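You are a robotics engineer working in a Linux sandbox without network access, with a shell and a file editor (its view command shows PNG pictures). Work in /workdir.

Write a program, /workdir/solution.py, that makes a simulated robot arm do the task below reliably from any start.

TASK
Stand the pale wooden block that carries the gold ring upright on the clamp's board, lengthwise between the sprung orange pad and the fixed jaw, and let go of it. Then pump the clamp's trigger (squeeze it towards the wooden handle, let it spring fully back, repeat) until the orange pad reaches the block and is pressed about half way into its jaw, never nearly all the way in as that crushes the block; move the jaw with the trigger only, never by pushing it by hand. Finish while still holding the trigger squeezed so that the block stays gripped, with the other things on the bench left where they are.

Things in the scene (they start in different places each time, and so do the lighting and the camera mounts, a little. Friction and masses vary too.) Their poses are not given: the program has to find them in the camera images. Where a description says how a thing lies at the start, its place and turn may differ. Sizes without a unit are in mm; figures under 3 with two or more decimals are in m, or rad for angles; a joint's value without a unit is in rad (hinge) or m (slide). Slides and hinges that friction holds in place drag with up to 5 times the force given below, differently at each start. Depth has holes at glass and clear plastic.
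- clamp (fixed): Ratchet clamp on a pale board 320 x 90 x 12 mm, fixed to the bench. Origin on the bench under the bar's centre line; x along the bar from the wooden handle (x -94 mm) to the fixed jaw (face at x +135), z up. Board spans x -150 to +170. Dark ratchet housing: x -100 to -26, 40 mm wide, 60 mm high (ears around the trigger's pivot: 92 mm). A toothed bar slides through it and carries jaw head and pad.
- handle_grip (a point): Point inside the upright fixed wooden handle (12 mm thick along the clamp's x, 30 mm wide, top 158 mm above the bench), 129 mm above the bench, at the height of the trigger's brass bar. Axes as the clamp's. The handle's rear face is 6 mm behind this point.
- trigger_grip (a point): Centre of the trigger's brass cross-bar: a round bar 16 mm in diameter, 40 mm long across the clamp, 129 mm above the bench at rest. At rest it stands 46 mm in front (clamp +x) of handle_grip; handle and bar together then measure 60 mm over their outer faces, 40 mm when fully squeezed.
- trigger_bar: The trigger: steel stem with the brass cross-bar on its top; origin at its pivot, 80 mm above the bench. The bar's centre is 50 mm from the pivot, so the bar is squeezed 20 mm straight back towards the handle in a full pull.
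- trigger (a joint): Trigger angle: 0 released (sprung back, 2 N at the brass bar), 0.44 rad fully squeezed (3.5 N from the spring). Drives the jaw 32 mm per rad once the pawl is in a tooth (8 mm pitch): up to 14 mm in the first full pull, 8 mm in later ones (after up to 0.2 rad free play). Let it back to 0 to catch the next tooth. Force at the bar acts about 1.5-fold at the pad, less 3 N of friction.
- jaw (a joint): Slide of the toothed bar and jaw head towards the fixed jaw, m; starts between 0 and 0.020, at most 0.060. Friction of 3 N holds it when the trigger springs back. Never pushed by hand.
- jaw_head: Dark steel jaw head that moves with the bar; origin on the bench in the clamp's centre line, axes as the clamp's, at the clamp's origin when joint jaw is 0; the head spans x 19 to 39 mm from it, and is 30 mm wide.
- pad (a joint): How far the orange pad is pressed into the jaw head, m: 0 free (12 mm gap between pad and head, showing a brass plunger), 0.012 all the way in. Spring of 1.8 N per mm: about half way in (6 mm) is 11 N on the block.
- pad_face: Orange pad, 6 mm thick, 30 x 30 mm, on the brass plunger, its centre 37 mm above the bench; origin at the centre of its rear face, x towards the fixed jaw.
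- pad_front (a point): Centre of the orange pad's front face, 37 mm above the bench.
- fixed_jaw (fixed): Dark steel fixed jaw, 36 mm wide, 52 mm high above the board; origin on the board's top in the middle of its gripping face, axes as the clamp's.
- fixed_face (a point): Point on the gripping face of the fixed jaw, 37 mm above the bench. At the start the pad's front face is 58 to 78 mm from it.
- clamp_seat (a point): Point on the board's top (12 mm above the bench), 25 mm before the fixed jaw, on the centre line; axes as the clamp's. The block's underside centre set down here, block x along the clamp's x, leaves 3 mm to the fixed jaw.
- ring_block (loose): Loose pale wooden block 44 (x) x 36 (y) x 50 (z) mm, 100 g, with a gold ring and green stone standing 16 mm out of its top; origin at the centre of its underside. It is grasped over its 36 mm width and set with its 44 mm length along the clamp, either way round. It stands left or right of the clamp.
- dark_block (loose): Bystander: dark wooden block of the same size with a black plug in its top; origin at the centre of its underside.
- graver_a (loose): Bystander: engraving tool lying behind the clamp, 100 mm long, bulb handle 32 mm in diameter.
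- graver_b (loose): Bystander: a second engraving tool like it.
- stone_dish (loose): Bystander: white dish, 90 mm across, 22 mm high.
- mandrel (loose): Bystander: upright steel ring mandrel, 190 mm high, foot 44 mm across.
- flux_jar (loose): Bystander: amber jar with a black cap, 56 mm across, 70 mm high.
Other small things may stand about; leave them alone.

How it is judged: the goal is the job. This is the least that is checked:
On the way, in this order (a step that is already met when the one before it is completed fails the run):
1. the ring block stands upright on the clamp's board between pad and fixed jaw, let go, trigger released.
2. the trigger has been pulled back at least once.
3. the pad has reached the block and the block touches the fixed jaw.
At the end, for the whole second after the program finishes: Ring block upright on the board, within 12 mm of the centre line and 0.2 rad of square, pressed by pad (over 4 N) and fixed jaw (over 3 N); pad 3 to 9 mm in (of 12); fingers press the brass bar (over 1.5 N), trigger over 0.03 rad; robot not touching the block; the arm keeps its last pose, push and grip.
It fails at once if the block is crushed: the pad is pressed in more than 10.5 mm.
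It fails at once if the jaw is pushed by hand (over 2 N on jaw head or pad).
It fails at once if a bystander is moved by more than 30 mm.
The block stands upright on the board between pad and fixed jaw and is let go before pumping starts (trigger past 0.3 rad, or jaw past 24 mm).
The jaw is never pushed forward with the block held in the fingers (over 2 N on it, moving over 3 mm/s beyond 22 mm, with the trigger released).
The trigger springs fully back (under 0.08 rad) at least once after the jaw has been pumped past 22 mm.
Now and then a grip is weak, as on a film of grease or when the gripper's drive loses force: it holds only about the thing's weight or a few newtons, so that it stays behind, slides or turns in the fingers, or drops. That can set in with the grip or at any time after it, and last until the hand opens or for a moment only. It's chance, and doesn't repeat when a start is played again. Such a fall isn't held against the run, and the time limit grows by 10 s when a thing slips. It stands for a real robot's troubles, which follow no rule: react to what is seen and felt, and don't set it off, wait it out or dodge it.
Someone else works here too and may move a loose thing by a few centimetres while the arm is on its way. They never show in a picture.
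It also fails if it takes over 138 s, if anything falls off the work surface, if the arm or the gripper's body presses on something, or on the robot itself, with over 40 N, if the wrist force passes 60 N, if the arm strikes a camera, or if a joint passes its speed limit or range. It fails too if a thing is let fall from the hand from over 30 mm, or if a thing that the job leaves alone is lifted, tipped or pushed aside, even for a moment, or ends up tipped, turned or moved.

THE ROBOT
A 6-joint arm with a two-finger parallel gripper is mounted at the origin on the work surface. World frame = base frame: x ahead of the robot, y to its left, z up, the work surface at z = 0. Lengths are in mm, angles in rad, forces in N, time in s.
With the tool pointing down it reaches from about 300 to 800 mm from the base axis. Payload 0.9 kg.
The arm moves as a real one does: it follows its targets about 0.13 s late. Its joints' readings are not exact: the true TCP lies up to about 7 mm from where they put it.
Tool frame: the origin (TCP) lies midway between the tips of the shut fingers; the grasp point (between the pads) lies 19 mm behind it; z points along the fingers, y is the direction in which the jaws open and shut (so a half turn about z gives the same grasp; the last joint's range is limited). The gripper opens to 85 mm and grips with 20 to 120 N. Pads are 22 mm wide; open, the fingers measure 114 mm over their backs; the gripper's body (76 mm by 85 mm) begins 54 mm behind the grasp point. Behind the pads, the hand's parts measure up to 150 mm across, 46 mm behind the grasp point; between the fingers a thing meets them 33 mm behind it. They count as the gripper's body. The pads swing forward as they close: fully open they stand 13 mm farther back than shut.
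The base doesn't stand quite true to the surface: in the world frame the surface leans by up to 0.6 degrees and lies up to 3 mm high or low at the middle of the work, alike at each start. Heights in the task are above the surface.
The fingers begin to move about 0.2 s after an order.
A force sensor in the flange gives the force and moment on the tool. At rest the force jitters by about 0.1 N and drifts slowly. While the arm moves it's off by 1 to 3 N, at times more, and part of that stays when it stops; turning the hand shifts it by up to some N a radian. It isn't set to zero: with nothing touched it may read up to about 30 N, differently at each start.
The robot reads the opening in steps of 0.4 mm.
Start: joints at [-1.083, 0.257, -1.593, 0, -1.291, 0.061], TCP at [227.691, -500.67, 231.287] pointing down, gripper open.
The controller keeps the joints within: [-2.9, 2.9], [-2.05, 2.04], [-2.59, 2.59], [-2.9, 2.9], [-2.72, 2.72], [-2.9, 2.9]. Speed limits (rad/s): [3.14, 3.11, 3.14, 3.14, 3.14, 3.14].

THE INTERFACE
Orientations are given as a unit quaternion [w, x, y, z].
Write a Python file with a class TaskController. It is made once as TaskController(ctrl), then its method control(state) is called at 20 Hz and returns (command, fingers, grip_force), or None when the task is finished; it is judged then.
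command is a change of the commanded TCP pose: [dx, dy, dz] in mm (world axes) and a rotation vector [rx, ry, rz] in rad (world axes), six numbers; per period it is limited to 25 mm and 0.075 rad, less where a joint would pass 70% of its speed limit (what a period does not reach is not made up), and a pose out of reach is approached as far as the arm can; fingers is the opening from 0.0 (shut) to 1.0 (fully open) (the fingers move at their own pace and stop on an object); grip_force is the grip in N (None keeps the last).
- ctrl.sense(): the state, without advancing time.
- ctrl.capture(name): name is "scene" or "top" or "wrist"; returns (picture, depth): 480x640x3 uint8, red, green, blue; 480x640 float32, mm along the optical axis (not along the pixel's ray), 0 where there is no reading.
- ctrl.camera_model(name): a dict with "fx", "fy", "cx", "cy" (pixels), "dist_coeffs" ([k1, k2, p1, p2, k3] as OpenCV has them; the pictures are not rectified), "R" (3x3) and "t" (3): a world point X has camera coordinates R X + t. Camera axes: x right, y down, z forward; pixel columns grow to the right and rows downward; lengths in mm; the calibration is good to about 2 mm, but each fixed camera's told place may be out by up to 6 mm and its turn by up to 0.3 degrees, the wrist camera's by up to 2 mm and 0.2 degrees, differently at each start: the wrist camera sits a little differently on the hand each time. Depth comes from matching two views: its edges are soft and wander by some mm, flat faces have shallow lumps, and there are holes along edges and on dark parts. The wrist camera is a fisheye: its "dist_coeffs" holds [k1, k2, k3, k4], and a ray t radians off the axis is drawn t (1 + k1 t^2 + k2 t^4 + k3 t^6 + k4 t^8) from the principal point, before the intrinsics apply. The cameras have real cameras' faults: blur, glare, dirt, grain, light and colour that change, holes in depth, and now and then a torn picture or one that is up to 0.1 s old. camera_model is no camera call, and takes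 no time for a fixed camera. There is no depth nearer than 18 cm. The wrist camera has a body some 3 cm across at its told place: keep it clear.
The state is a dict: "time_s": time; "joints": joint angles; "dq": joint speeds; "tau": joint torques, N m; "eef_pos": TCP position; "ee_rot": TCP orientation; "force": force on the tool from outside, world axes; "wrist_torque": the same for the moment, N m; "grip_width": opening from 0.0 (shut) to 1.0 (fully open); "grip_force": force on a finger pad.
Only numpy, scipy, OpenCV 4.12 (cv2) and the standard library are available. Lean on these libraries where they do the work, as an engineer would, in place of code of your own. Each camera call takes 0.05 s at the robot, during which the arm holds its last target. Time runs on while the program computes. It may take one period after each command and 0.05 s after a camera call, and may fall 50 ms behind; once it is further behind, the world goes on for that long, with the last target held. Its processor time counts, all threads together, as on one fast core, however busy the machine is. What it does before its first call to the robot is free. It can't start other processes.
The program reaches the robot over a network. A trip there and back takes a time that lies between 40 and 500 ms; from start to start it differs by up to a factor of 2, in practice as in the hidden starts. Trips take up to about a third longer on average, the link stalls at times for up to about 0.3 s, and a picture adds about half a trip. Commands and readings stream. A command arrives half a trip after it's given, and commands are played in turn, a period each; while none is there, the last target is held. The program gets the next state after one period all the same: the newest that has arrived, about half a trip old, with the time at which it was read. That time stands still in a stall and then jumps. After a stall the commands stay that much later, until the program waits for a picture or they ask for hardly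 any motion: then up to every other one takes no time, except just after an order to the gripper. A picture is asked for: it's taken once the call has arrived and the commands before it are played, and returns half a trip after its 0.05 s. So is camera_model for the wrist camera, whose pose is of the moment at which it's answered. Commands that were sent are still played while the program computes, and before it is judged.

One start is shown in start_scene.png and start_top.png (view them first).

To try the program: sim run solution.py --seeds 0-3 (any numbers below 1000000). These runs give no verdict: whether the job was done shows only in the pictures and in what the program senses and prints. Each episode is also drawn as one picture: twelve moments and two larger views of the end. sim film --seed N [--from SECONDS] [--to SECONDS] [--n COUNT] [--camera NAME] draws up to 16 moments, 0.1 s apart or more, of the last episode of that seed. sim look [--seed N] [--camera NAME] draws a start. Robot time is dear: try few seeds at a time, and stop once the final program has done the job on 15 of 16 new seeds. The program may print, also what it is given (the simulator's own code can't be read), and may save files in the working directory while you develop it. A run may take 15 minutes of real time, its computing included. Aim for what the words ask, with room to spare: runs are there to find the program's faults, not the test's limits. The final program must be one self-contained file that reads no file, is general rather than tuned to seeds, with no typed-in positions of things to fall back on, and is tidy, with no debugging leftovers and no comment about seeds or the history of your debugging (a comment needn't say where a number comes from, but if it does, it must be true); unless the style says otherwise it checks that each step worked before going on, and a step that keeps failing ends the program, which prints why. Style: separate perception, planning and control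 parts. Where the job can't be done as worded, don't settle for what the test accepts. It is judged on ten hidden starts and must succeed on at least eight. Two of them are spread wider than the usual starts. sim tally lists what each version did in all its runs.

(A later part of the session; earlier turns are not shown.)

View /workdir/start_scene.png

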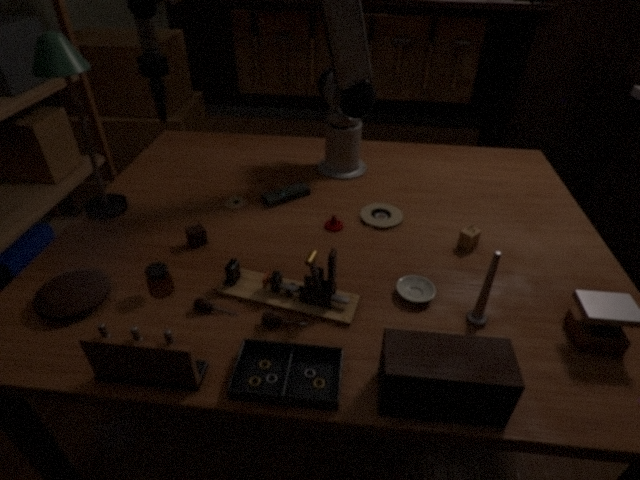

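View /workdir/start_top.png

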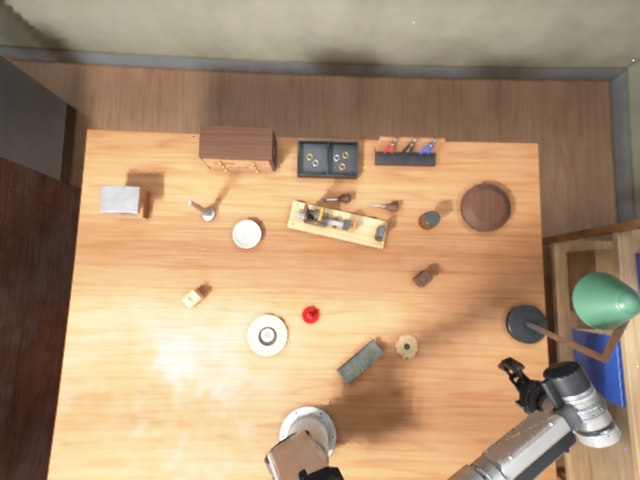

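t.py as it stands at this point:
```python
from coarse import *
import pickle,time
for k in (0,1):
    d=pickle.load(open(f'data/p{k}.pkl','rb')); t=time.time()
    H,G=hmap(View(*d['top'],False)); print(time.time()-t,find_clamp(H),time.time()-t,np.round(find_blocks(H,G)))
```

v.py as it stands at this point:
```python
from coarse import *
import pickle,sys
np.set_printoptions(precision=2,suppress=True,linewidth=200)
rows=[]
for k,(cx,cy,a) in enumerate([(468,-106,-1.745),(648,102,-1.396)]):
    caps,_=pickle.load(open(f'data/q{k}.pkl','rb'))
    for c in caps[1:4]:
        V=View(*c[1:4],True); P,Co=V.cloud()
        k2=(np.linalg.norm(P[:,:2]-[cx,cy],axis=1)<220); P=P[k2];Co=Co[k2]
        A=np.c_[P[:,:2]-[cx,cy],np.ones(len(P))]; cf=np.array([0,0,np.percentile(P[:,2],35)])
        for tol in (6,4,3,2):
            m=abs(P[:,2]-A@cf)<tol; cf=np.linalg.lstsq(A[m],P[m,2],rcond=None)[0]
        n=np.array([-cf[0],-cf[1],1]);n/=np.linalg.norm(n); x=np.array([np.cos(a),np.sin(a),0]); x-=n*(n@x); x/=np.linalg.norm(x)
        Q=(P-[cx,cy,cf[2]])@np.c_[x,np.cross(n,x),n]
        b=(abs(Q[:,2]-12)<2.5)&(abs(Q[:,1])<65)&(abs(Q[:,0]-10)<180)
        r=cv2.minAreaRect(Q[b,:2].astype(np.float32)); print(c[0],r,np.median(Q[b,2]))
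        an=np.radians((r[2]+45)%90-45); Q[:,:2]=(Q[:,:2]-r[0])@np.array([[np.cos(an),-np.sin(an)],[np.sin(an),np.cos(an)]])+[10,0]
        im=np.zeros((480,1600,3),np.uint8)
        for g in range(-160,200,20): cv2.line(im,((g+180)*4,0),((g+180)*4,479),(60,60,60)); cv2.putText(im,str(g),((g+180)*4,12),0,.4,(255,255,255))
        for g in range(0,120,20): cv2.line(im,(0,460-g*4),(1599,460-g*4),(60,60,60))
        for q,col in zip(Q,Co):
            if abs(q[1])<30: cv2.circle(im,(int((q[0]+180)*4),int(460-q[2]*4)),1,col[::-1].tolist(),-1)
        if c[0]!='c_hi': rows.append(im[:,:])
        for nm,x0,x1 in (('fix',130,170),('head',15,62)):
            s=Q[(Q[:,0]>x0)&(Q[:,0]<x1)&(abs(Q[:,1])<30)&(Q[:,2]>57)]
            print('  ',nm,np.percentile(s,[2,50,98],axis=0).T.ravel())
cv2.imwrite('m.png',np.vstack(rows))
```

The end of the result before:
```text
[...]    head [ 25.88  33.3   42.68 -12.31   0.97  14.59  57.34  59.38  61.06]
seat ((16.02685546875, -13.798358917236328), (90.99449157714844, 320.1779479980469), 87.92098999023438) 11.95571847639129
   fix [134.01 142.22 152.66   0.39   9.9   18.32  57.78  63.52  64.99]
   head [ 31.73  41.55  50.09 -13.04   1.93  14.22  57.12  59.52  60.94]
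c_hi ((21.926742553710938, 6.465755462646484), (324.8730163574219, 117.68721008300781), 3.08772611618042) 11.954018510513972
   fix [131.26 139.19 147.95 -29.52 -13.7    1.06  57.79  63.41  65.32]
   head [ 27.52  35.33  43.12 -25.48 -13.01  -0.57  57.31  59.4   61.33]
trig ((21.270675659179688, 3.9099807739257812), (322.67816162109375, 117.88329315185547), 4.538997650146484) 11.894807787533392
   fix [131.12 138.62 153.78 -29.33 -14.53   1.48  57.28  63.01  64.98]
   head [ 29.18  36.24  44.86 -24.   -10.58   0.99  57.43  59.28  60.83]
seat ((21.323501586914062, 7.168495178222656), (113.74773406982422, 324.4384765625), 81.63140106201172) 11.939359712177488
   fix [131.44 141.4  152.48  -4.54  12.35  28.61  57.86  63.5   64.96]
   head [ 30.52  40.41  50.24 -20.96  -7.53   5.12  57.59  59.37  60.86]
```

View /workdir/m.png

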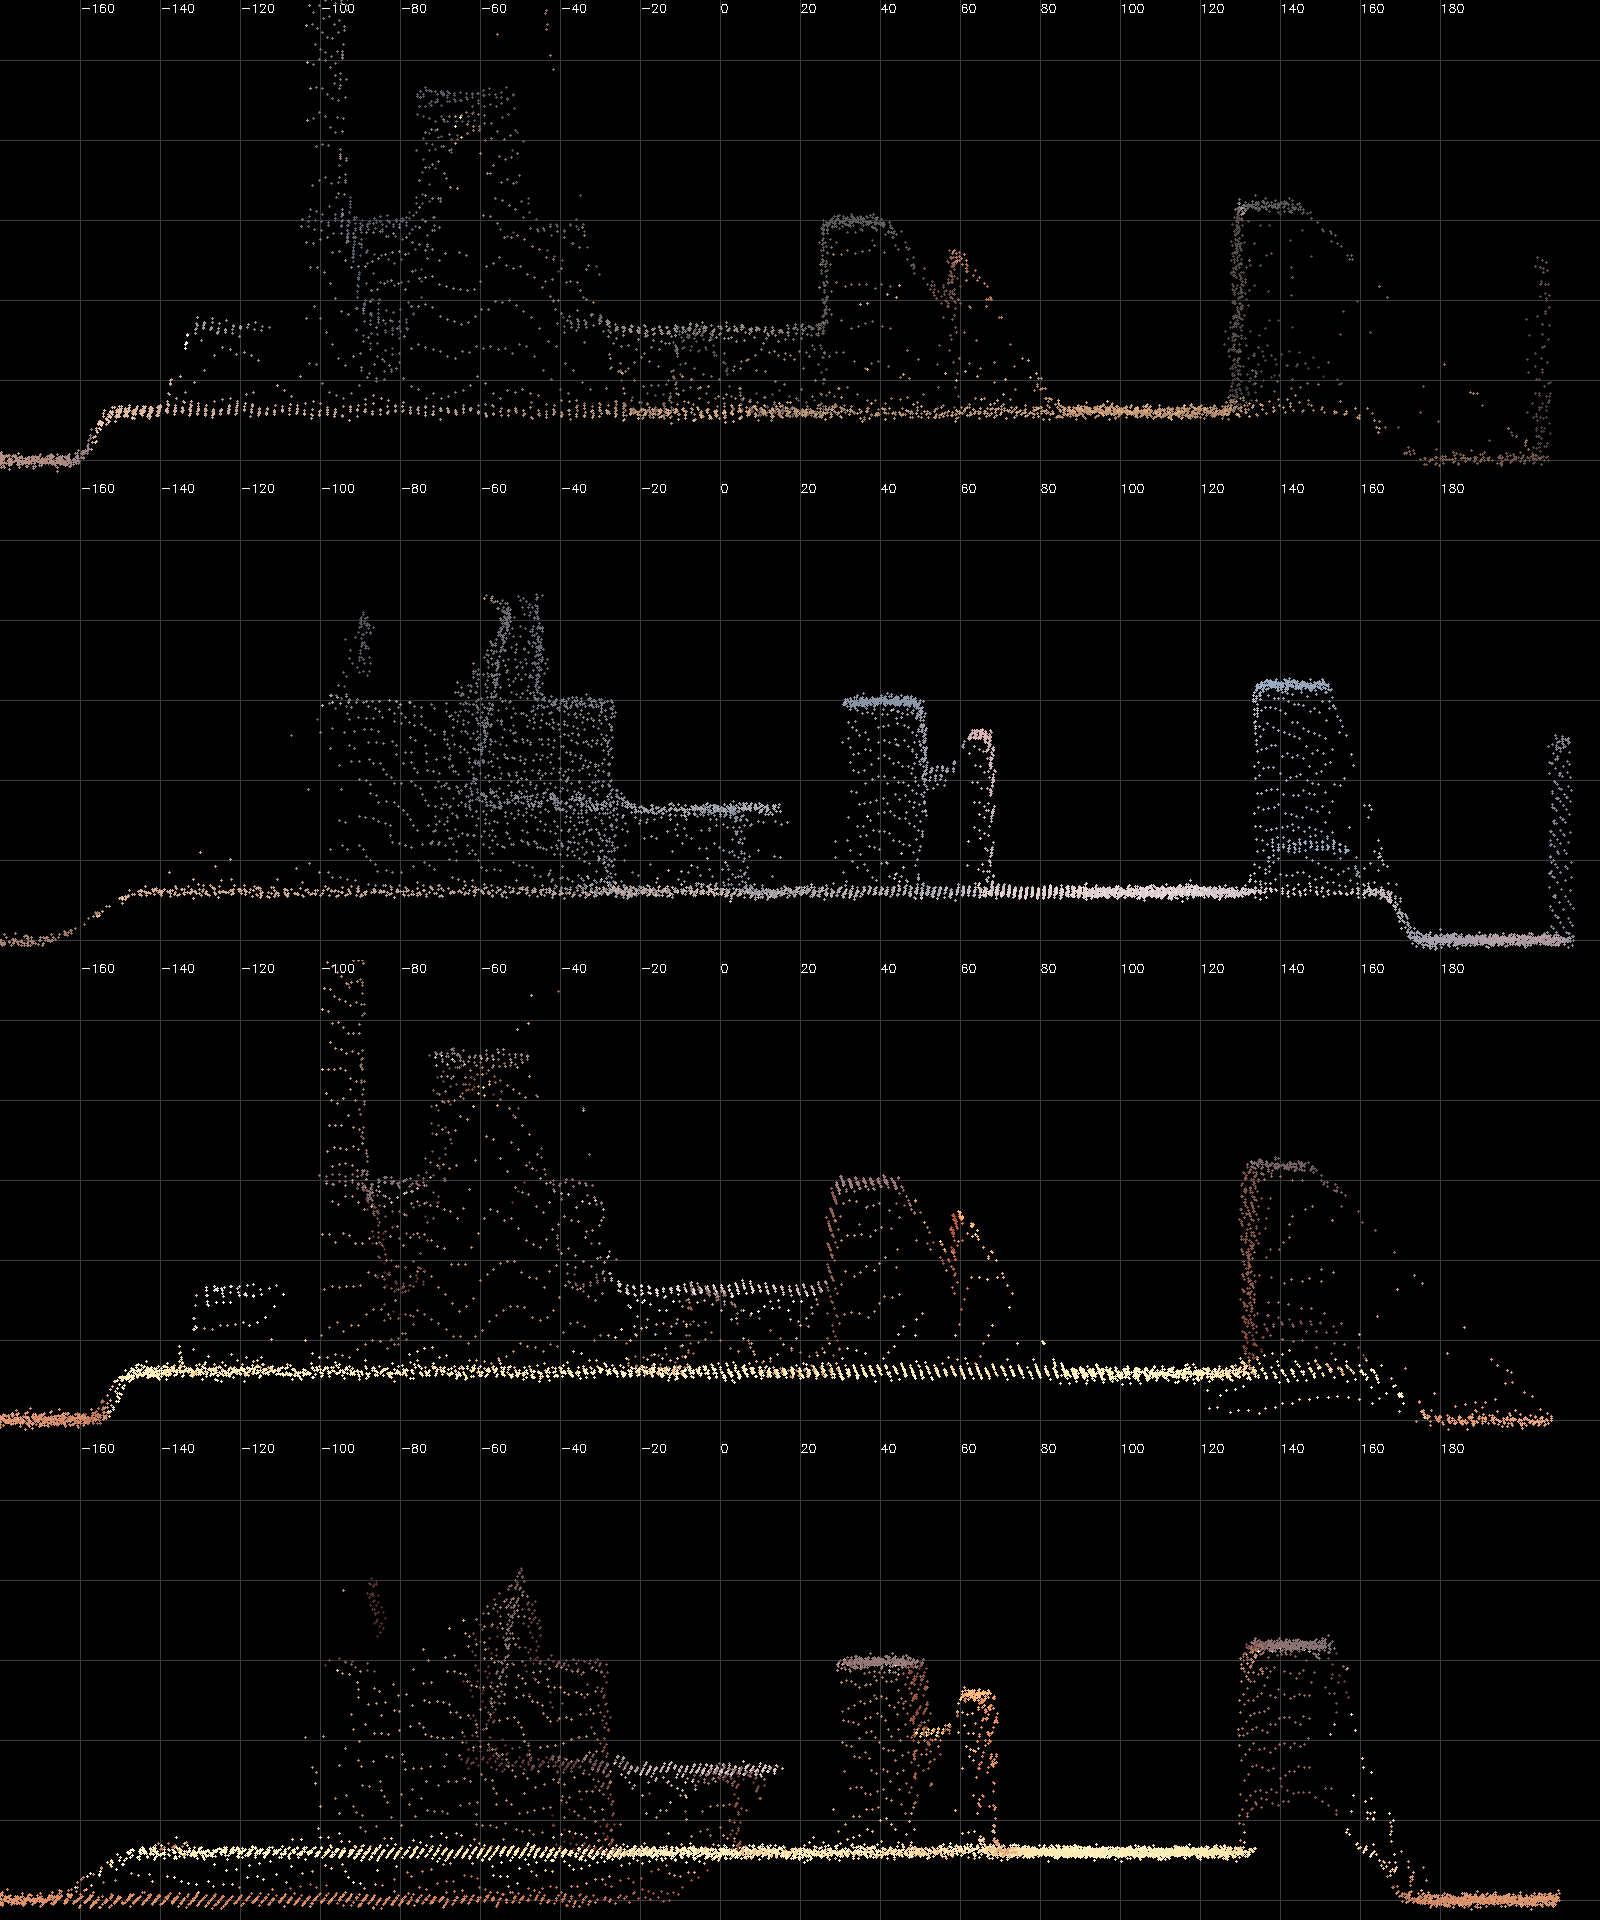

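```bash
cd /workdir; mkdir -p src; cat > src/a_head.py <<'E'
"""Stand the ring block in the ratchet clamp and pump the trigger until it is gripped.

Parts: geometry (what the things look like), perception (pictures -> poses),
planning (poses -> grasps, routes, strokes), control (motions) and the task itself.
Lengths are in mm, angles in rad, forces in N. Poses are 4x4 matrices.
"""
import itertools
from dataclasses import dataclass

import cv2
import numpy as np
from scipy import ndimage, optimize, sparse
from scipy.sparse.csgraph import dijkstra
from scipy.spatial.transform import Rotation


class TaskFailure(Exception):
    """A step keeps failing, so the program has to end."""


# ============================================================================ geometry

def box(x0, x1, half_width, z0, z1):
    return np.array([[x0, -half_width, z0], [x1, half_width, z1]], float)


BOARD_TOP = 12.0
FIXED_FACE = 135.0          # clamp x of the fixed jaw's gripping face
PAD_FRONT = 57.0            # clamp x of the free pad's face when the jaw is at 0
HANDLE_REAR = -100.0        # clamp x of the handle's rear face
BLOCK_SIZE = np.array([44.0, 36.0, 50.0])
RING_HEIGHT = 16.0
JAW_AT_CONTACT = FIXED_FACE - BLOCK_SIZE[0] - PAD_FRONT
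FULL_OPENING = 85.0

BOARD = box(-150, 170, 45, 0, BOARD_TOP)
HOUSING = box(-100, -26, 20, BOARD_TOP, 60)
EARS = box(-70, -46, 20, 60, 92)
HANDLE = box(HANDLE_REAR, -88, 15, 60, 158)
TRIGGER = box(-76, -40, 20, 92, 138)            # all the room that the trigger swings through
TOOTHED_BAR = box(-140, 19, 8, 20, 33)
FIXED_JAW = box(FIXED_FACE, 155, 18, BOARD_TOP, 64)
FIXED_FOOT = box(FIXED_FACE, 157, 28, BOARD_TOP, 24)
HEAD = box(19, 39, 15, 14, 60)
PAD = box(PAD_FRONT - 6, PAD_FRONT, 15, 22, 52)
BLOCK = np.array([-BLOCK_SIZE / 2, BLOCK_SIZE / 2])     # about the block's centre


def slid(part, distance):
    return part + [distance, 0, 0]


def clamp_parts(jaw):
    """Every part of the clamp as a box in the clamp's frame."""
    return [BOARD, HOUSING, EARS, HANDLE, TRIGGER, FIXED_JAW, FIXED_FOOT,
            slid(TOOTHED_BAR, jaw), slid(HEAD, jaw), slid(PAD, min(jaw, JAW_AT_CONTACT))]


def hand_parts(opening):
    """Boxes in the tool frame that cover what the hand hides from the wrist camera."""
    inner = opening / 2
    finger = np.array([[-13, inner - 1, -60], [13, inner + 16, 1]])
    links = np.array([[-22, inner + 2, -90], [22, 78, -36]])
    mirrored = [np.sort(part * [1, -1, 1], axis=0) for part in (finger, links)]
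    return [finger, links, *mirrored, box(-24, 24, 45, -90, -52), box(-40, 16, 45, -130, -73)]


def pose(position=(0, 0, 0), rotvec=(0, 0, 0)):
    """A pose, or a stack of them, from positions and rotation vectors."""
    position, rotvec = np.broadcast_arrays(np.asarray(position, float), np.asarray(rotvec, float))
    result = np.zeros(position.shape[:-1] + (4, 4))
    result[..., :3, :3] = Rotation.from_rotvec(np.array(rotvec)).as_matrix()
    result[..., :3, 3] = position
    result[..., 3, 3] = 1
    return result


def apply(frame, points):
    """Points of a frame (or of each of a stack of frames) in the parent's coordinates."""
    points = np.asarray(points, float)
    shift = frame[..., :3, 3]
    return points @ np.swapaxes(frame[..., :3, :3], -1, -2) + (shift if frame.ndim == 2 else shift[:, None])


def local(frame, points):
    return apply(np.linalg.inv(frame), points)


def heading(vector):
    return float(np.arctan2(vector[1], vector[0]))


def wrap(angle, period=2 * np.pi):
    return (angle + period / 2) % period - period / 2


def box_distance(part, points):
    """Signed distance of points from a box's surface."""
    excess = np.maximum(part[0] - points, points - part[1])
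    return np.linalg.norm(np.maximum(excess, 0), axis=-1) + np.minimum(excess.max(axis=-1), 0)


def hidden(eye, points, parts):
    """Which points lie behind one of the boxes, seen from the eye."""
    ray = points - eye
    ray[np.abs(ray) < 1e-9] = 1e-9
    result = np.zeros(len(points), bool)
    for part in parts:
        crossings = (part + [[0.15], [-0.15]] - eye)[:, None] / ray
        enter, leave = crossings.min(axis=0).max(axis=1), crossings.max(axis=0).min(axis=1)
        result |= (enter < leave) & (enter < 1) & (leave > 0)
    return result


def box_edges(part, piece=9.0):
    """A box's edges, cut into short segments: an (n, 2, 3) array."""
    segments = []
    for axis in range(3):
        cuts = np.linspace(*part[:, axis], max(1, round((part[1, axis] - part[0, axis]) / piece)) + 1)
        others = [k for k in range(3) if k != axis]
        for corner in itertools.product(*part[:, others].T):
            line = np.empty((len(cuts), 3))
            line[:, axis], line[:, others] = cuts, corner
            segments.append(np.stack([line[:-1], line[1:]], axis=1))
    return np.concatenate(segments)


E
cat > src/b_perc.py <<'E'
# ============================================================================ perception

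class View:
    """One picture with its depth and the camera's pose. Wrist views also know the hand."""

    def __init__(self, picture, depth, model, camera, tool=None, opening=None):
        self.picture, self.depth = picture, depth
        self.camera, self.tool, self.opening = camera, tool, opening
        self.fisheye = tool is not None
        self.intrinsics = np.array([[model["fx"], 0, model["cx"]], [0, model["fy"], model["cy"]], [0, 0, 1]])
        self.distortion = np.asarray(model["dist_coeffs"], float)
        self._cloud, self._gradients = None, {}

    @property
    def eye(self):
        return self.camera[:3, 3]

    def cloud(self):
        """World points and colours of the pixels that have a depth."""
        if self._cloud is None:
            rows, cols = np.nonzero(self.depth > 0)
            if len(rows) == 0:
                return np.zeros((0, 3)), np.zeros((0, 3))
            pixels = np.stack([cols, rows], axis=-1).astype(float)[:, None]
            undistort = cv2.fisheye.undistortPoints if self.fisheye else cv2.undistortPoints
            rays = undistort(pixels, self.intrinsics, self.distortion)[:, 0]
            points = np.c_[rays, np.ones(len(rays))] * self.depth[rows, cols, None]
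            self._cloud = apply(self.camera, points), self.picture[rows, cols].astype(float)
        return self._cloud

    def project(self, points):
        """Pixels of world points in a wrist view."""
        seen = local(self.camera, points.reshape(-1, 3))
        rays = seen[:, None, :2] / np.maximum(seen[:, None, 2:], 1.0)
        pixels = cv2.fisheye.distortPoints(rays, self.intrinsics, self.distortion)
        return pixels.reshape(points.shape[:-1] + (2,))

    def gradients(self, blur):
        if blur not in self._gradients:
            lab = cv2.cvtColor(self.picture, cv2.COLOR_RGB2Lab).astype(np.float32) * np.float32([1, 2, 2])
            lab = cv2.GaussianBlur(lab, (0, 0), blur)
            self._gradients[blur] = [cv2.Sobel(lab, -1, *order, scale=blur / 8) for order in ((1, 0), (0, 1))]
        return self._gradients[blur]

    def visible_edges(self, frame, parts, screens=()):
        """Edge segments of the parts that neither they, the screens nor the hand hide."""
        segments = np.concatenate([box_edges(part) for part in parts])
        middles = segments.mean(axis=1)
        covered = hidden(local(frame, self.eye), middles, [*parts, *screens])
        covered |= hidden(local(self.tool, self.eye), local(self.tool, apply(frame, middles)),
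                          hand_parts(self.opening))
        return segments[~covered]

    def edge_support(self, frames, segments, blur):
        """For each of a stack of poses, how strongly the picture shows the segments there."""
        if len(segments) == 0:
            return np.zeros(len(frames))
        ends = self.project(apply(frames, segments.reshape(-1, 3))).reshape(len(frames), -1, 2, 2)
        along = ends[:, :, 1] - ends[:, :, 0]
        length = np.linalg.norm(along, axis=-1, keepdims=True) + 1e-6
        across = 0.0
        for share in (0.17, 0.5, 0.83):
            pixels = (ends[:, :, 0] + share * along).astype(np.float32)
            gx, gy = (cv2.remap(g, pixels, None, cv2.INTER_LINEAR) for g in self.gradients(blur))
            across = across + (gx * along[..., 1:] - gy * along[..., :1]) / (3 * length)
        weight = np.minimum(length[..., 0], 4.0)
        return (weight * np.sqrt(np.linalg.norm(across, axis=-1))).sum(axis=1) / weight.sum(axis=1)


def fit_edges(view, segments, frames_of, ranges):
    """The parameters that best lay model edges on the picture's edges, and their contrast.

    frames_of maps rows of parameters to poses. ranges gives (low, high, step) for each
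    parameter: a grid search on a blurred picture is followed by a simplex on a sharp one.
    The contrast is the edge support at the fit over the typical support in the grid.
    """
    grid = np.array(list(itertools.product(*(np.arange(lo, hi + step / 2, step) for lo, hi, step in ranges))))
    support = view.edge_support(frames_of(grid), segments, 1.4)
    steps = np.array([step for _, _, step in ranges])
    start = grid[support.argmax()]
    best = optimize.minimize(
        lambda p: -view.edge_support(frames_of((start + p * steps)[None]), segments, 0.8)[0],
        np.zeros(len(steps)), method="Nelder-Mead",
        options={"initial_simplex": np.eye(len(steps) + 1, len(steps), -1) * 0.6, "xatol": 0.03, "fatol": 1.0})
    return start + best.x * steps, -best.fun / max(np.median(support), 1e-6)


def shifted_on_bench(frame):
    """Maps rows (x, y, turn) to poses moved that much in the frame's own xy plane."""
    return lambda p: frame @ pose(p[:, [0, 1, 0]] * [1, 1, 0], p[:, 2:3] * [0, 0, 1])


def find_bench(view, centre, radius):
    """A frame on the bench under centre (x, y), with z along its normal; None if not seen."""
    points = view.cloud()[0][::3]
    points = points[(np.linalg.norm(points[:, :2] - centre, axis=1) < radius) & (np.abs(points[:, 2]) < 40)]
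    if len(points) < 300:
        return None
    design = np.c_[points[:, :2] - centre, np.ones(len(points))]
    plane = np.array([0, 0, np.percentile(points[:, 2], 30)])
    for tolerance in (8, 5, 4, 3, 3) if view.fisheye else (14, 10, 7):
        near = np.abs(points[:, 2] - design @ plane) < tolerance
        plane = np.linalg.lstsq(design[near], points[near, 2], rcond=None)[0]
    return pose([*centre, plane[2]], [plane[1], -plane[0], 0])


def laid_on(bench, frame):
    """The frame with its place and heading kept, but lying on the given bench plane."""
    x, y, _ = local(bench, frame[:3, 3])
    return bench @ pose([x, y, 0], [0, 0, heading(frame[:3, 0])])


class HeightMap:
    """Heights above the bench over the arm's working area; later views overwrite earlier ones."""

    CELL = 4.0
    ORIGIN = np.array([120.0, -640.0])
    SHAPE = (200, 320)
    CENTRE = ORIGIN + np.array(SHAPE) * CELL / 2

    def __init__(self, view, bench):
        heights, self.greys = self._rasterise(view, bench, np.inf)
        nearest = tuple(ndimage.distance_transform_edt(np.isnan(heights), return_distances=False,
                                                       return_indices=True))
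        self.heights, self.greys = heights[nearest], self.greys[nearest]
        smooth = cv2.medianBlur(self.heights, 3)
        self.obstacles = np.where(smooth > 13, smooth + 5, 0)

    def update(self, view, bench):
        heights, _ = self._rasterise(view, bench, 320.0)
        self.obstacles = np.where(np.isnan(heights), self.obstacles, heights)

    def _rasterise(self, view, bench, reach):
        points, colours = view.cloud()
        height = local(bench, points)[:, 2]
        cells = self.cell(points[:, :2])
        keep = np.nonzero(((cells >= 0) & (cells < self.SHAPE)).all(axis=1) & (height > -30)
                          & (np.linalg.norm(points[:, :2] - view.eye[:2], axis=1) < reach))[0]
        keep = keep[np.argsort(height[keep])]
        heights, greys = np.full((2, *self.SHAPE), np.nan, np.float32)
        heights[tuple(cells[keep].T)] = height[keep]
        greys[tuple(cells[keep].T)] = colours[keep].mean(axis=1)
        return heights, greys

    @classmethod
    def cell(cls, xy):
        return np.floor((xy - cls.ORIGIN) / cls.CELL).astype(int)

    @classmethod
    def place(cls, cell):
        return cls.ORIGIN + (np.asarray(cell) + 0.5) * cls.CELL


def spot_clamp(heightmap, bench):
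    """Rough pose of the clamp: the best match of its outline in the height map, or None."""
    half = 46
    heights = cv2.copyMakeBorder(np.clip(heightmap.heights, 0, 60), *[half] * 4, cv2.BORDER_CONSTANT, value=0)
    span = np.arange(-half, half + 1) * HeightMap.CELL
    grid = np.stack(np.meshgrid(span, span, [0.0], indexing="ij"), axis=-1)[:, :, 0]
    best_match, best = 0.3, None
    for turn in np.arange(-np.pi, np.pi, np.pi / 36):
        xy = local(pose(rotvec=[0, 0, turn]), grid)[..., :2]
        template = np.zeros(xy.shape[:2], np.float32)
        for part in clamp_parts(10):
            inside = ((xy > part[0, :2]) & (xy < part[1, :2])).all(axis=-1)
            template[inside] = np.maximum(template[inside], min(part[1, 2], 60))
        mask = ((xy > BOARD[0, :2] - 10) & (xy < BOARD[1, :2] + 10)).all(axis=-1).astype(np.float32)
        match = 1 - cv2.matchTemplate(heights, template, cv2.TM_SQDIFF, mask=mask) / (template ** 2).sum()
        if match.max() > best_match:
            place = HeightMap.place(np.unravel_index(match.argmax(), match.shape))
            best_match, best = match.max(), laid_on(bench, pose([*place, 0], [0, 0, turn]))
    return best


def spot_blocks(heightmap, clamp):
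    """Rough places (x, y) of block-sized things beside the clamp, the palest first."""
    labels, count = ndimage.label(heightmap.heights > 25)
    found = []
    for label in range(1, count + 1):
        blob = labels == label
        if not 800 < blob.sum() * HeightMap.CELL ** 2 < 3600:
            continue
        place = HeightMap.place(np.argwhere(blob).mean(axis=0))
        on_clamp = box_distance(BOARD, local(clamp, [*place, 0]) * [1, 1, 0]) < 5
        if on_clamp or not 30 < np.percentile(heightmap.heights[blob], 80) < 68:
            continue
        around = ndimage.binary_dilation(blob, iterations=12) & (heightmap.heights < 8)
        found.append((np.median(heightmap.greys[blob]) / np.median(heightmap.greys[around]), place))
    return [place for paleness, place in sorted(found, key=lambda item: -item[0]) if paleness > 0.8]


def fit_clamp(view, guess, jaw, reach, screens=()):
    """The clamp's pose from its edges, searched within reach of the guess; None if unclear."""
    parts = [BOARD, FIXED_JAW, HOUSING, HANDLE]
    segments = view.visible_edges(guess, parts, [*clamp_parts(jaw), *screens])
    frames_of = shifted_on_bench(guess)
    turn = reach / 220
    shift, contrast = fit_edges(view, segments, frames_of, [(-reach, reach, 2.5)] * 2 + [(-turn, turn, 0.02)])
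    note("clamp", view, frames_of(shift[None])[0], segments, shift, contrast)
    return frames_of(shift[None])[0] if contrast > 1.15 else None


def fit_jaw(view, clamp, low, high, screens=()):
    """The jaw's travel from the edges of its head, searched from low to high; None if unclear."""
    middle = (low + high) / 2
    parts = [slid(HEAD, middle)] + ([slid(PAD, middle)] if high < JAW_AT_CONTACT else [])
    segments = view.visible_edges(clamp, parts, [*clamp_parts(middle), *screens])
    segments = segments[segments[:, 0, 0] == segments[:, 1, 0]]     # only these move across themselves

    def frames_of(p):
        return clamp @ pose((p - middle) * [1, 0, 0])

    (jaw,), contrast = fit_edges(view, segments, frames_of, [(low, high, 0.5)])
    note("jaw", view, frames_of(np.array([[jaw]]))[0], segments, jaw, contrast)
    return jaw if contrast > 1.1 else None


def largest_face(points, up):
    """Normal and points of the plane, facing roughly up, that holds the most points."""
    triples = points[np.random.default_rng(0).integers(len(points), size=(200, 3))]
    normals = np.cross(triples[:, 1] - triples[:, 0], triples[:, 2] - triples[:, 0])
    normals /= np.linalg.norm(normals, axis=1, keepdims=True) + 1e-9
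    inliers = np.abs(points @ normals.T - (normals * triples[:, 0]).sum(axis=1)) < 1.8
    face = points[inliers[:, (inliers.sum(axis=0) * (np.abs(normals @ up) > 0.65)).argmax()]]
    for _ in range(2):
        normal = np.linalg.svd(face - face.mean(axis=0), full_matrices=False)[2][2]
        face = points[np.abs((points - face.mean(axis=0)) @ normal) < 2.0]
    return normal * np.sign(normal @ up), face


def pale_thing(view, bench, clamp, jaw):
    """Points and colours of the pale, block-sized thing nearest to the bench frame's origin."""
    points, colours = view.cloud()
    spots = local(bench, points)
    near = (np.abs(spots[:, :2]) < 150).all(axis=1)
    points, colours, spots = points[near], colours[near], spots[near]
    on_clamp = np.min([box_distance(part, local(clamp, points)) for part in clamp_parts(jaw)], axis=0) < 3
    raised = (spots[:, 2] > 26) & ~on_clamp
    cells = tuple(((spots[:, :2] + 150) / 2.5).astype(int).T)
    occupied = np.zeros((121, 121), bool)
    occupied[cells[0][raised], cells[1][raised]] = True
    labels, count = ndimage.label(ndimage.binary_opening(ndimage.binary_closing(occupied), np.ones((3, 3))))
    found = []
    for label in range(1, count + 1):
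        if not 800 < (labels == label).sum() * 2.5 ** 2 < 4200:
            continue
        own = raised & (labels[cells] == label)
        distance = np.linalg.norm(spots[:, :2] - spots[own, :2].mean(axis=0), axis=1)
        around = (distance < 90) & (spots[:, 2] < 4)
        if around.any() and np.median(colours[own, 1]) > 0.92 * np.median(colours[around, 1]):
            with_ring = (distance < 50) & (spots[:, 2] > 6) & ~on_clamp
            found.append((np.linalg.norm(spots[own, :2].mean(axis=0)), points[own], points[with_ring]))
    return min(found, key=lambda item: item[0])[1:] if found else None


def find_block(view, bench, clamp, jaw):
    """Pose of the ring block's centre, however it lies, with z towards the ring; or None."""
    thing = pale_thing(view, bench, clamp, jaw)
    if thing is None:
        return None
    body, surroundings = thing
    up = bench[:3, 2]
    normal, face = largest_face(body, up)
    flat = normal @ up > np.cos(0.1)
    plane = pose(face.mean(axis=0))
    plane[:3, :3] = Rotation.align_vectors([up if flat else normal], [[0, 0, 1]])[0].as_matrix()
    outline = local(plane, face)[:, :2]
    turn = np.radians(cv2.minAreaRect(outline.astype(np.float32))[2])
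    plane = plane @ pose(rotvec=[0, 0, turn])
    low, high = np.percentile(local(plane, face)[:, :2], [2, 98], axis=0)
    plane = plane @ pose([*(low + high) / 2, 0])

    def misfit(order):
        """How badly the face's size and height suit this assignment of the block's sides."""
        size = BLOCK_SIZE[list(order)]
        gap = local(bench, plane[:3, 3])[2] - size[2] - support_height(clamp, plane[:3, 3])
        return np.abs((high - low) / 0.96 - size[:2]).sum() + (2 * abs(gap) if flat else 0)

    order = min(itertools.permutations(range(3)), key=misfit)
    size = BLOCK_SIZE[list(order)]
    centre = plane @ pose([0, 0, -size[2] / 2])
    segments = view.visible_edges(centre, [np.array([-size / 2, size / 2])])
    frames_of = shifted_on_bench(centre)
    shift, contrast = fit_edges(view, segments, frames_of, [(-3, 3, 1.5)] * 2 + [(-0.12, 0.12, 0.06)])
    block = frames_of(shift[None])[0]
    note("block", view, block, segments, np.r_[shift, high - low, misfit(order), order], contrast)
    if misfit(order) > 22:
        return None
    x_axis, z_axis = block[:3, order.index(0)], block[:3, order.index(2)]
    z_axis = z_axis * ring_side(view, block[:3, 3], z_axis, up)
    block[:3, :3] = np.c_[x_axis, np.cross(z_axis, x_axis), z_axis]
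    return block


def support_height(clamp, point):
    """Height above the bench of what a thing at this point would stand on."""
    return BOARD_TOP if box_distance(BOARD, local(clamp, point) * [1, 1, 0] + [0, 0, 1]) < 0 else 0.0


def ring_side(view, centre, axis, up):
    """+1 if the ring is at the axis's own end of the block, -1 if at the other."""
    if abs(axis @ up) > 0.6:
        return np.sign(axis @ up)       # it cannot stand on the ring
    points = view.cloud()[0]
    tips = [centre + sign * axis * (BLOCK_SIZE[2] / 2 + RING_HEIGHT * 0.75) for sign in (1, -1)]
    counts = [(np.linalg.norm(points - tip, axis=1) < 7).sum() for tip in tips]
    return 1 if counts[0] >= counts[1] else -1


def fit_held_block(view, expected):
    """Pose in the tool frame of the block between the fingers; None if it is not seen there."""
    def frames_of(p):
        moved = pose(p[:, [0, 0, 1]] * [1, 0, 1] + expected[:3, 3], p[:, 2:3] * [0, 1, 0])
        return view.tool @ moved @ (expected * [1, 1, 1, 0] + np.diag([0, 0, 0, 1]))

    segments = view.visible_edges(view.tool @ expected, [BLOCK])
    shift, contrast = fit_edges(view, segments, frames_of, [(-14, 14, 2), (-6, 30, 3), (-0.48, 0.48, 0.08)])
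    block = frames_of(shift[None])[0]
    note("held", view, block, segments, shift, contrast)
    return np.linalg.inv(view.tool) @ block if contrast > 1.3 else None


E
cat > src/note.py <<'E'
NOTES=[]
def note(tag,view,frame,segs,vals,contrast):
    NOTES.append((tag,view,frame,segs,np.round(vals,3),round(float(contrast),2)))
    print('   ',tag,np.round(vals,2),round(float(contrast),2))
def sheet(notes,name,cols=4):
    T=[]
    for tag,view,frame,segs,vals,c in notes:
        px=view.project(apply(frame,segs.reshape(-1,3))) if len(segs) else np.array([[320.,240]]*2)
        mid=(px.min(0)+px.max(0))/2; h=max((px.max(0)-px.min(0)).max()/2*1.15,45); s=240/h
        M=np.array([[s,0,240-s*mid[0]],[0,s,180-s*mid[1]]]); im=cv2.warpAffine(view.picture[...,::-1].copy(),M,(480,360),flags=cv2.INTER_CUBIC)
        for a,b in ((px-mid)*s+[240,180]).reshape(-1,2,2):
            a,b=a*.75+b*.25,b*.75+a*.25; cv2.line(im,tuple((a*16).astype(int)),tuple((b*16).astype(int)),(0,255,0),1,cv2.LINE_AA,4)
        cv2.putText(im,f'{tag} {np.round(np.atleast_1d(vals)[:3],2)} c={c}',(3,16),0,.5,(255,255,0),1); T.append(im)
    T+=[T[0]*0]*(-len(T)%cols)
    cv2.imwrite(name,np.vstack([np.hstack(T[i:i+cols]) for i in range(0,len(T),cols)]))
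E
cat > t.py <<'E'
exec(open('src/a_head.py').read()+open('src/b_perc.py').read()+open('src/note.py').read())
import pickle,time
np.set_printoptions(precision=3,suppress=True,linewidth=200)
def cam(m):
    T=np.eye(4);T[:3,:3]=m['R'];T[:3,3]=m['t'];return np.linalg.inv(T)
def tool(st): return pose(st['eef_pos'],Rotation.from_quat(st['ee_rot'],scalar_first=True).as_rotvec())
for k in (0,1):
    caps,_=pickle.load(open(f'data/q{k}.pkl','rb')); t=time.time()
    V=View(*caps[0][1:4],cam(caps[0][3])); b=find_bench(V,HeightMap.CENTRE,420); H=HeightMap(V,b); c0=spot_clamp(H,b); bl=spot_blocks(H,c0); print(c0[:3,3],heading(c0[:,0]),bl,time.time()-t)
    for c in caps[1:]:
        t=time.time()
        V=View(*c[1:4],cam(c[3]),tool(c[4]),85)
        if 'block' in c[0]:
            b=find_bench(V,bl[0],200); B=find_block(V,b,cl,10); print(c[0],B[:3,3],heading(B[:,0]),time.time()-t)
        else:
            b=find_bench(V,c0[:2,3],250); cl=fit_clamp(V,laid_on(b,c0),10,17.5); j=fit_jaw(V,cl,-2,23); print(c[0],cl[:3,3],heading(cl[:,0]),j,time.time()-t)
            segs=V.visible_edges(cl,[BOARD,FIXED_JAW,HOUSING,HANDLE],clamp_parts(j))
            print('   free z',fit_edges(V,segs,lambda p:cl@pose(p[:,:3],p[:,3:]*[0,0,1]),[(0,0,1),(0,0,1),(-3,3,1),(0,0,.01)]))
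sheet(NOTES,'m.png')
E
python3 t.py
```

View /workdir/m.png

```text
[ 470.02  -106.043    8.224] -1.745337016973887 [array([451.81 , 364.073])] 0.810340166091919
    clamp [  4.94 -15.01  -0.04] 1.8
    jaw 12.5 1.38
c_hi [ 454.169 -108.172   -6.048] -1.7804726546326646 12.5 0.2591085433959961
   free z (array([ 0.17 , -0.501, -3.819, -0.002]), np.float64(0.9158664593647439))
    clamp [  7.02 -16.84  -0.04] 1.91
    jaw 11.26 1.07
trig [ 451.975 -109.93    -6.489] -1.783318695642257 None 0.2143688201904297
Traceback (most recent call last):
  File "/workdir/t.py", line 17, in <module>
    segs=V.visible_edges(cl,[BOARD,FIXED_JAW,HOUSING,HANDLE],clamp_parts(j))
                                                             ~~~~~~~~~~~^^^
  File "<string>", line 56, in clamp_parts
  File "<string>", line 50, in slid
TypeError: unsupported operand type(s) for +: 'float' and 'NoneType'
```

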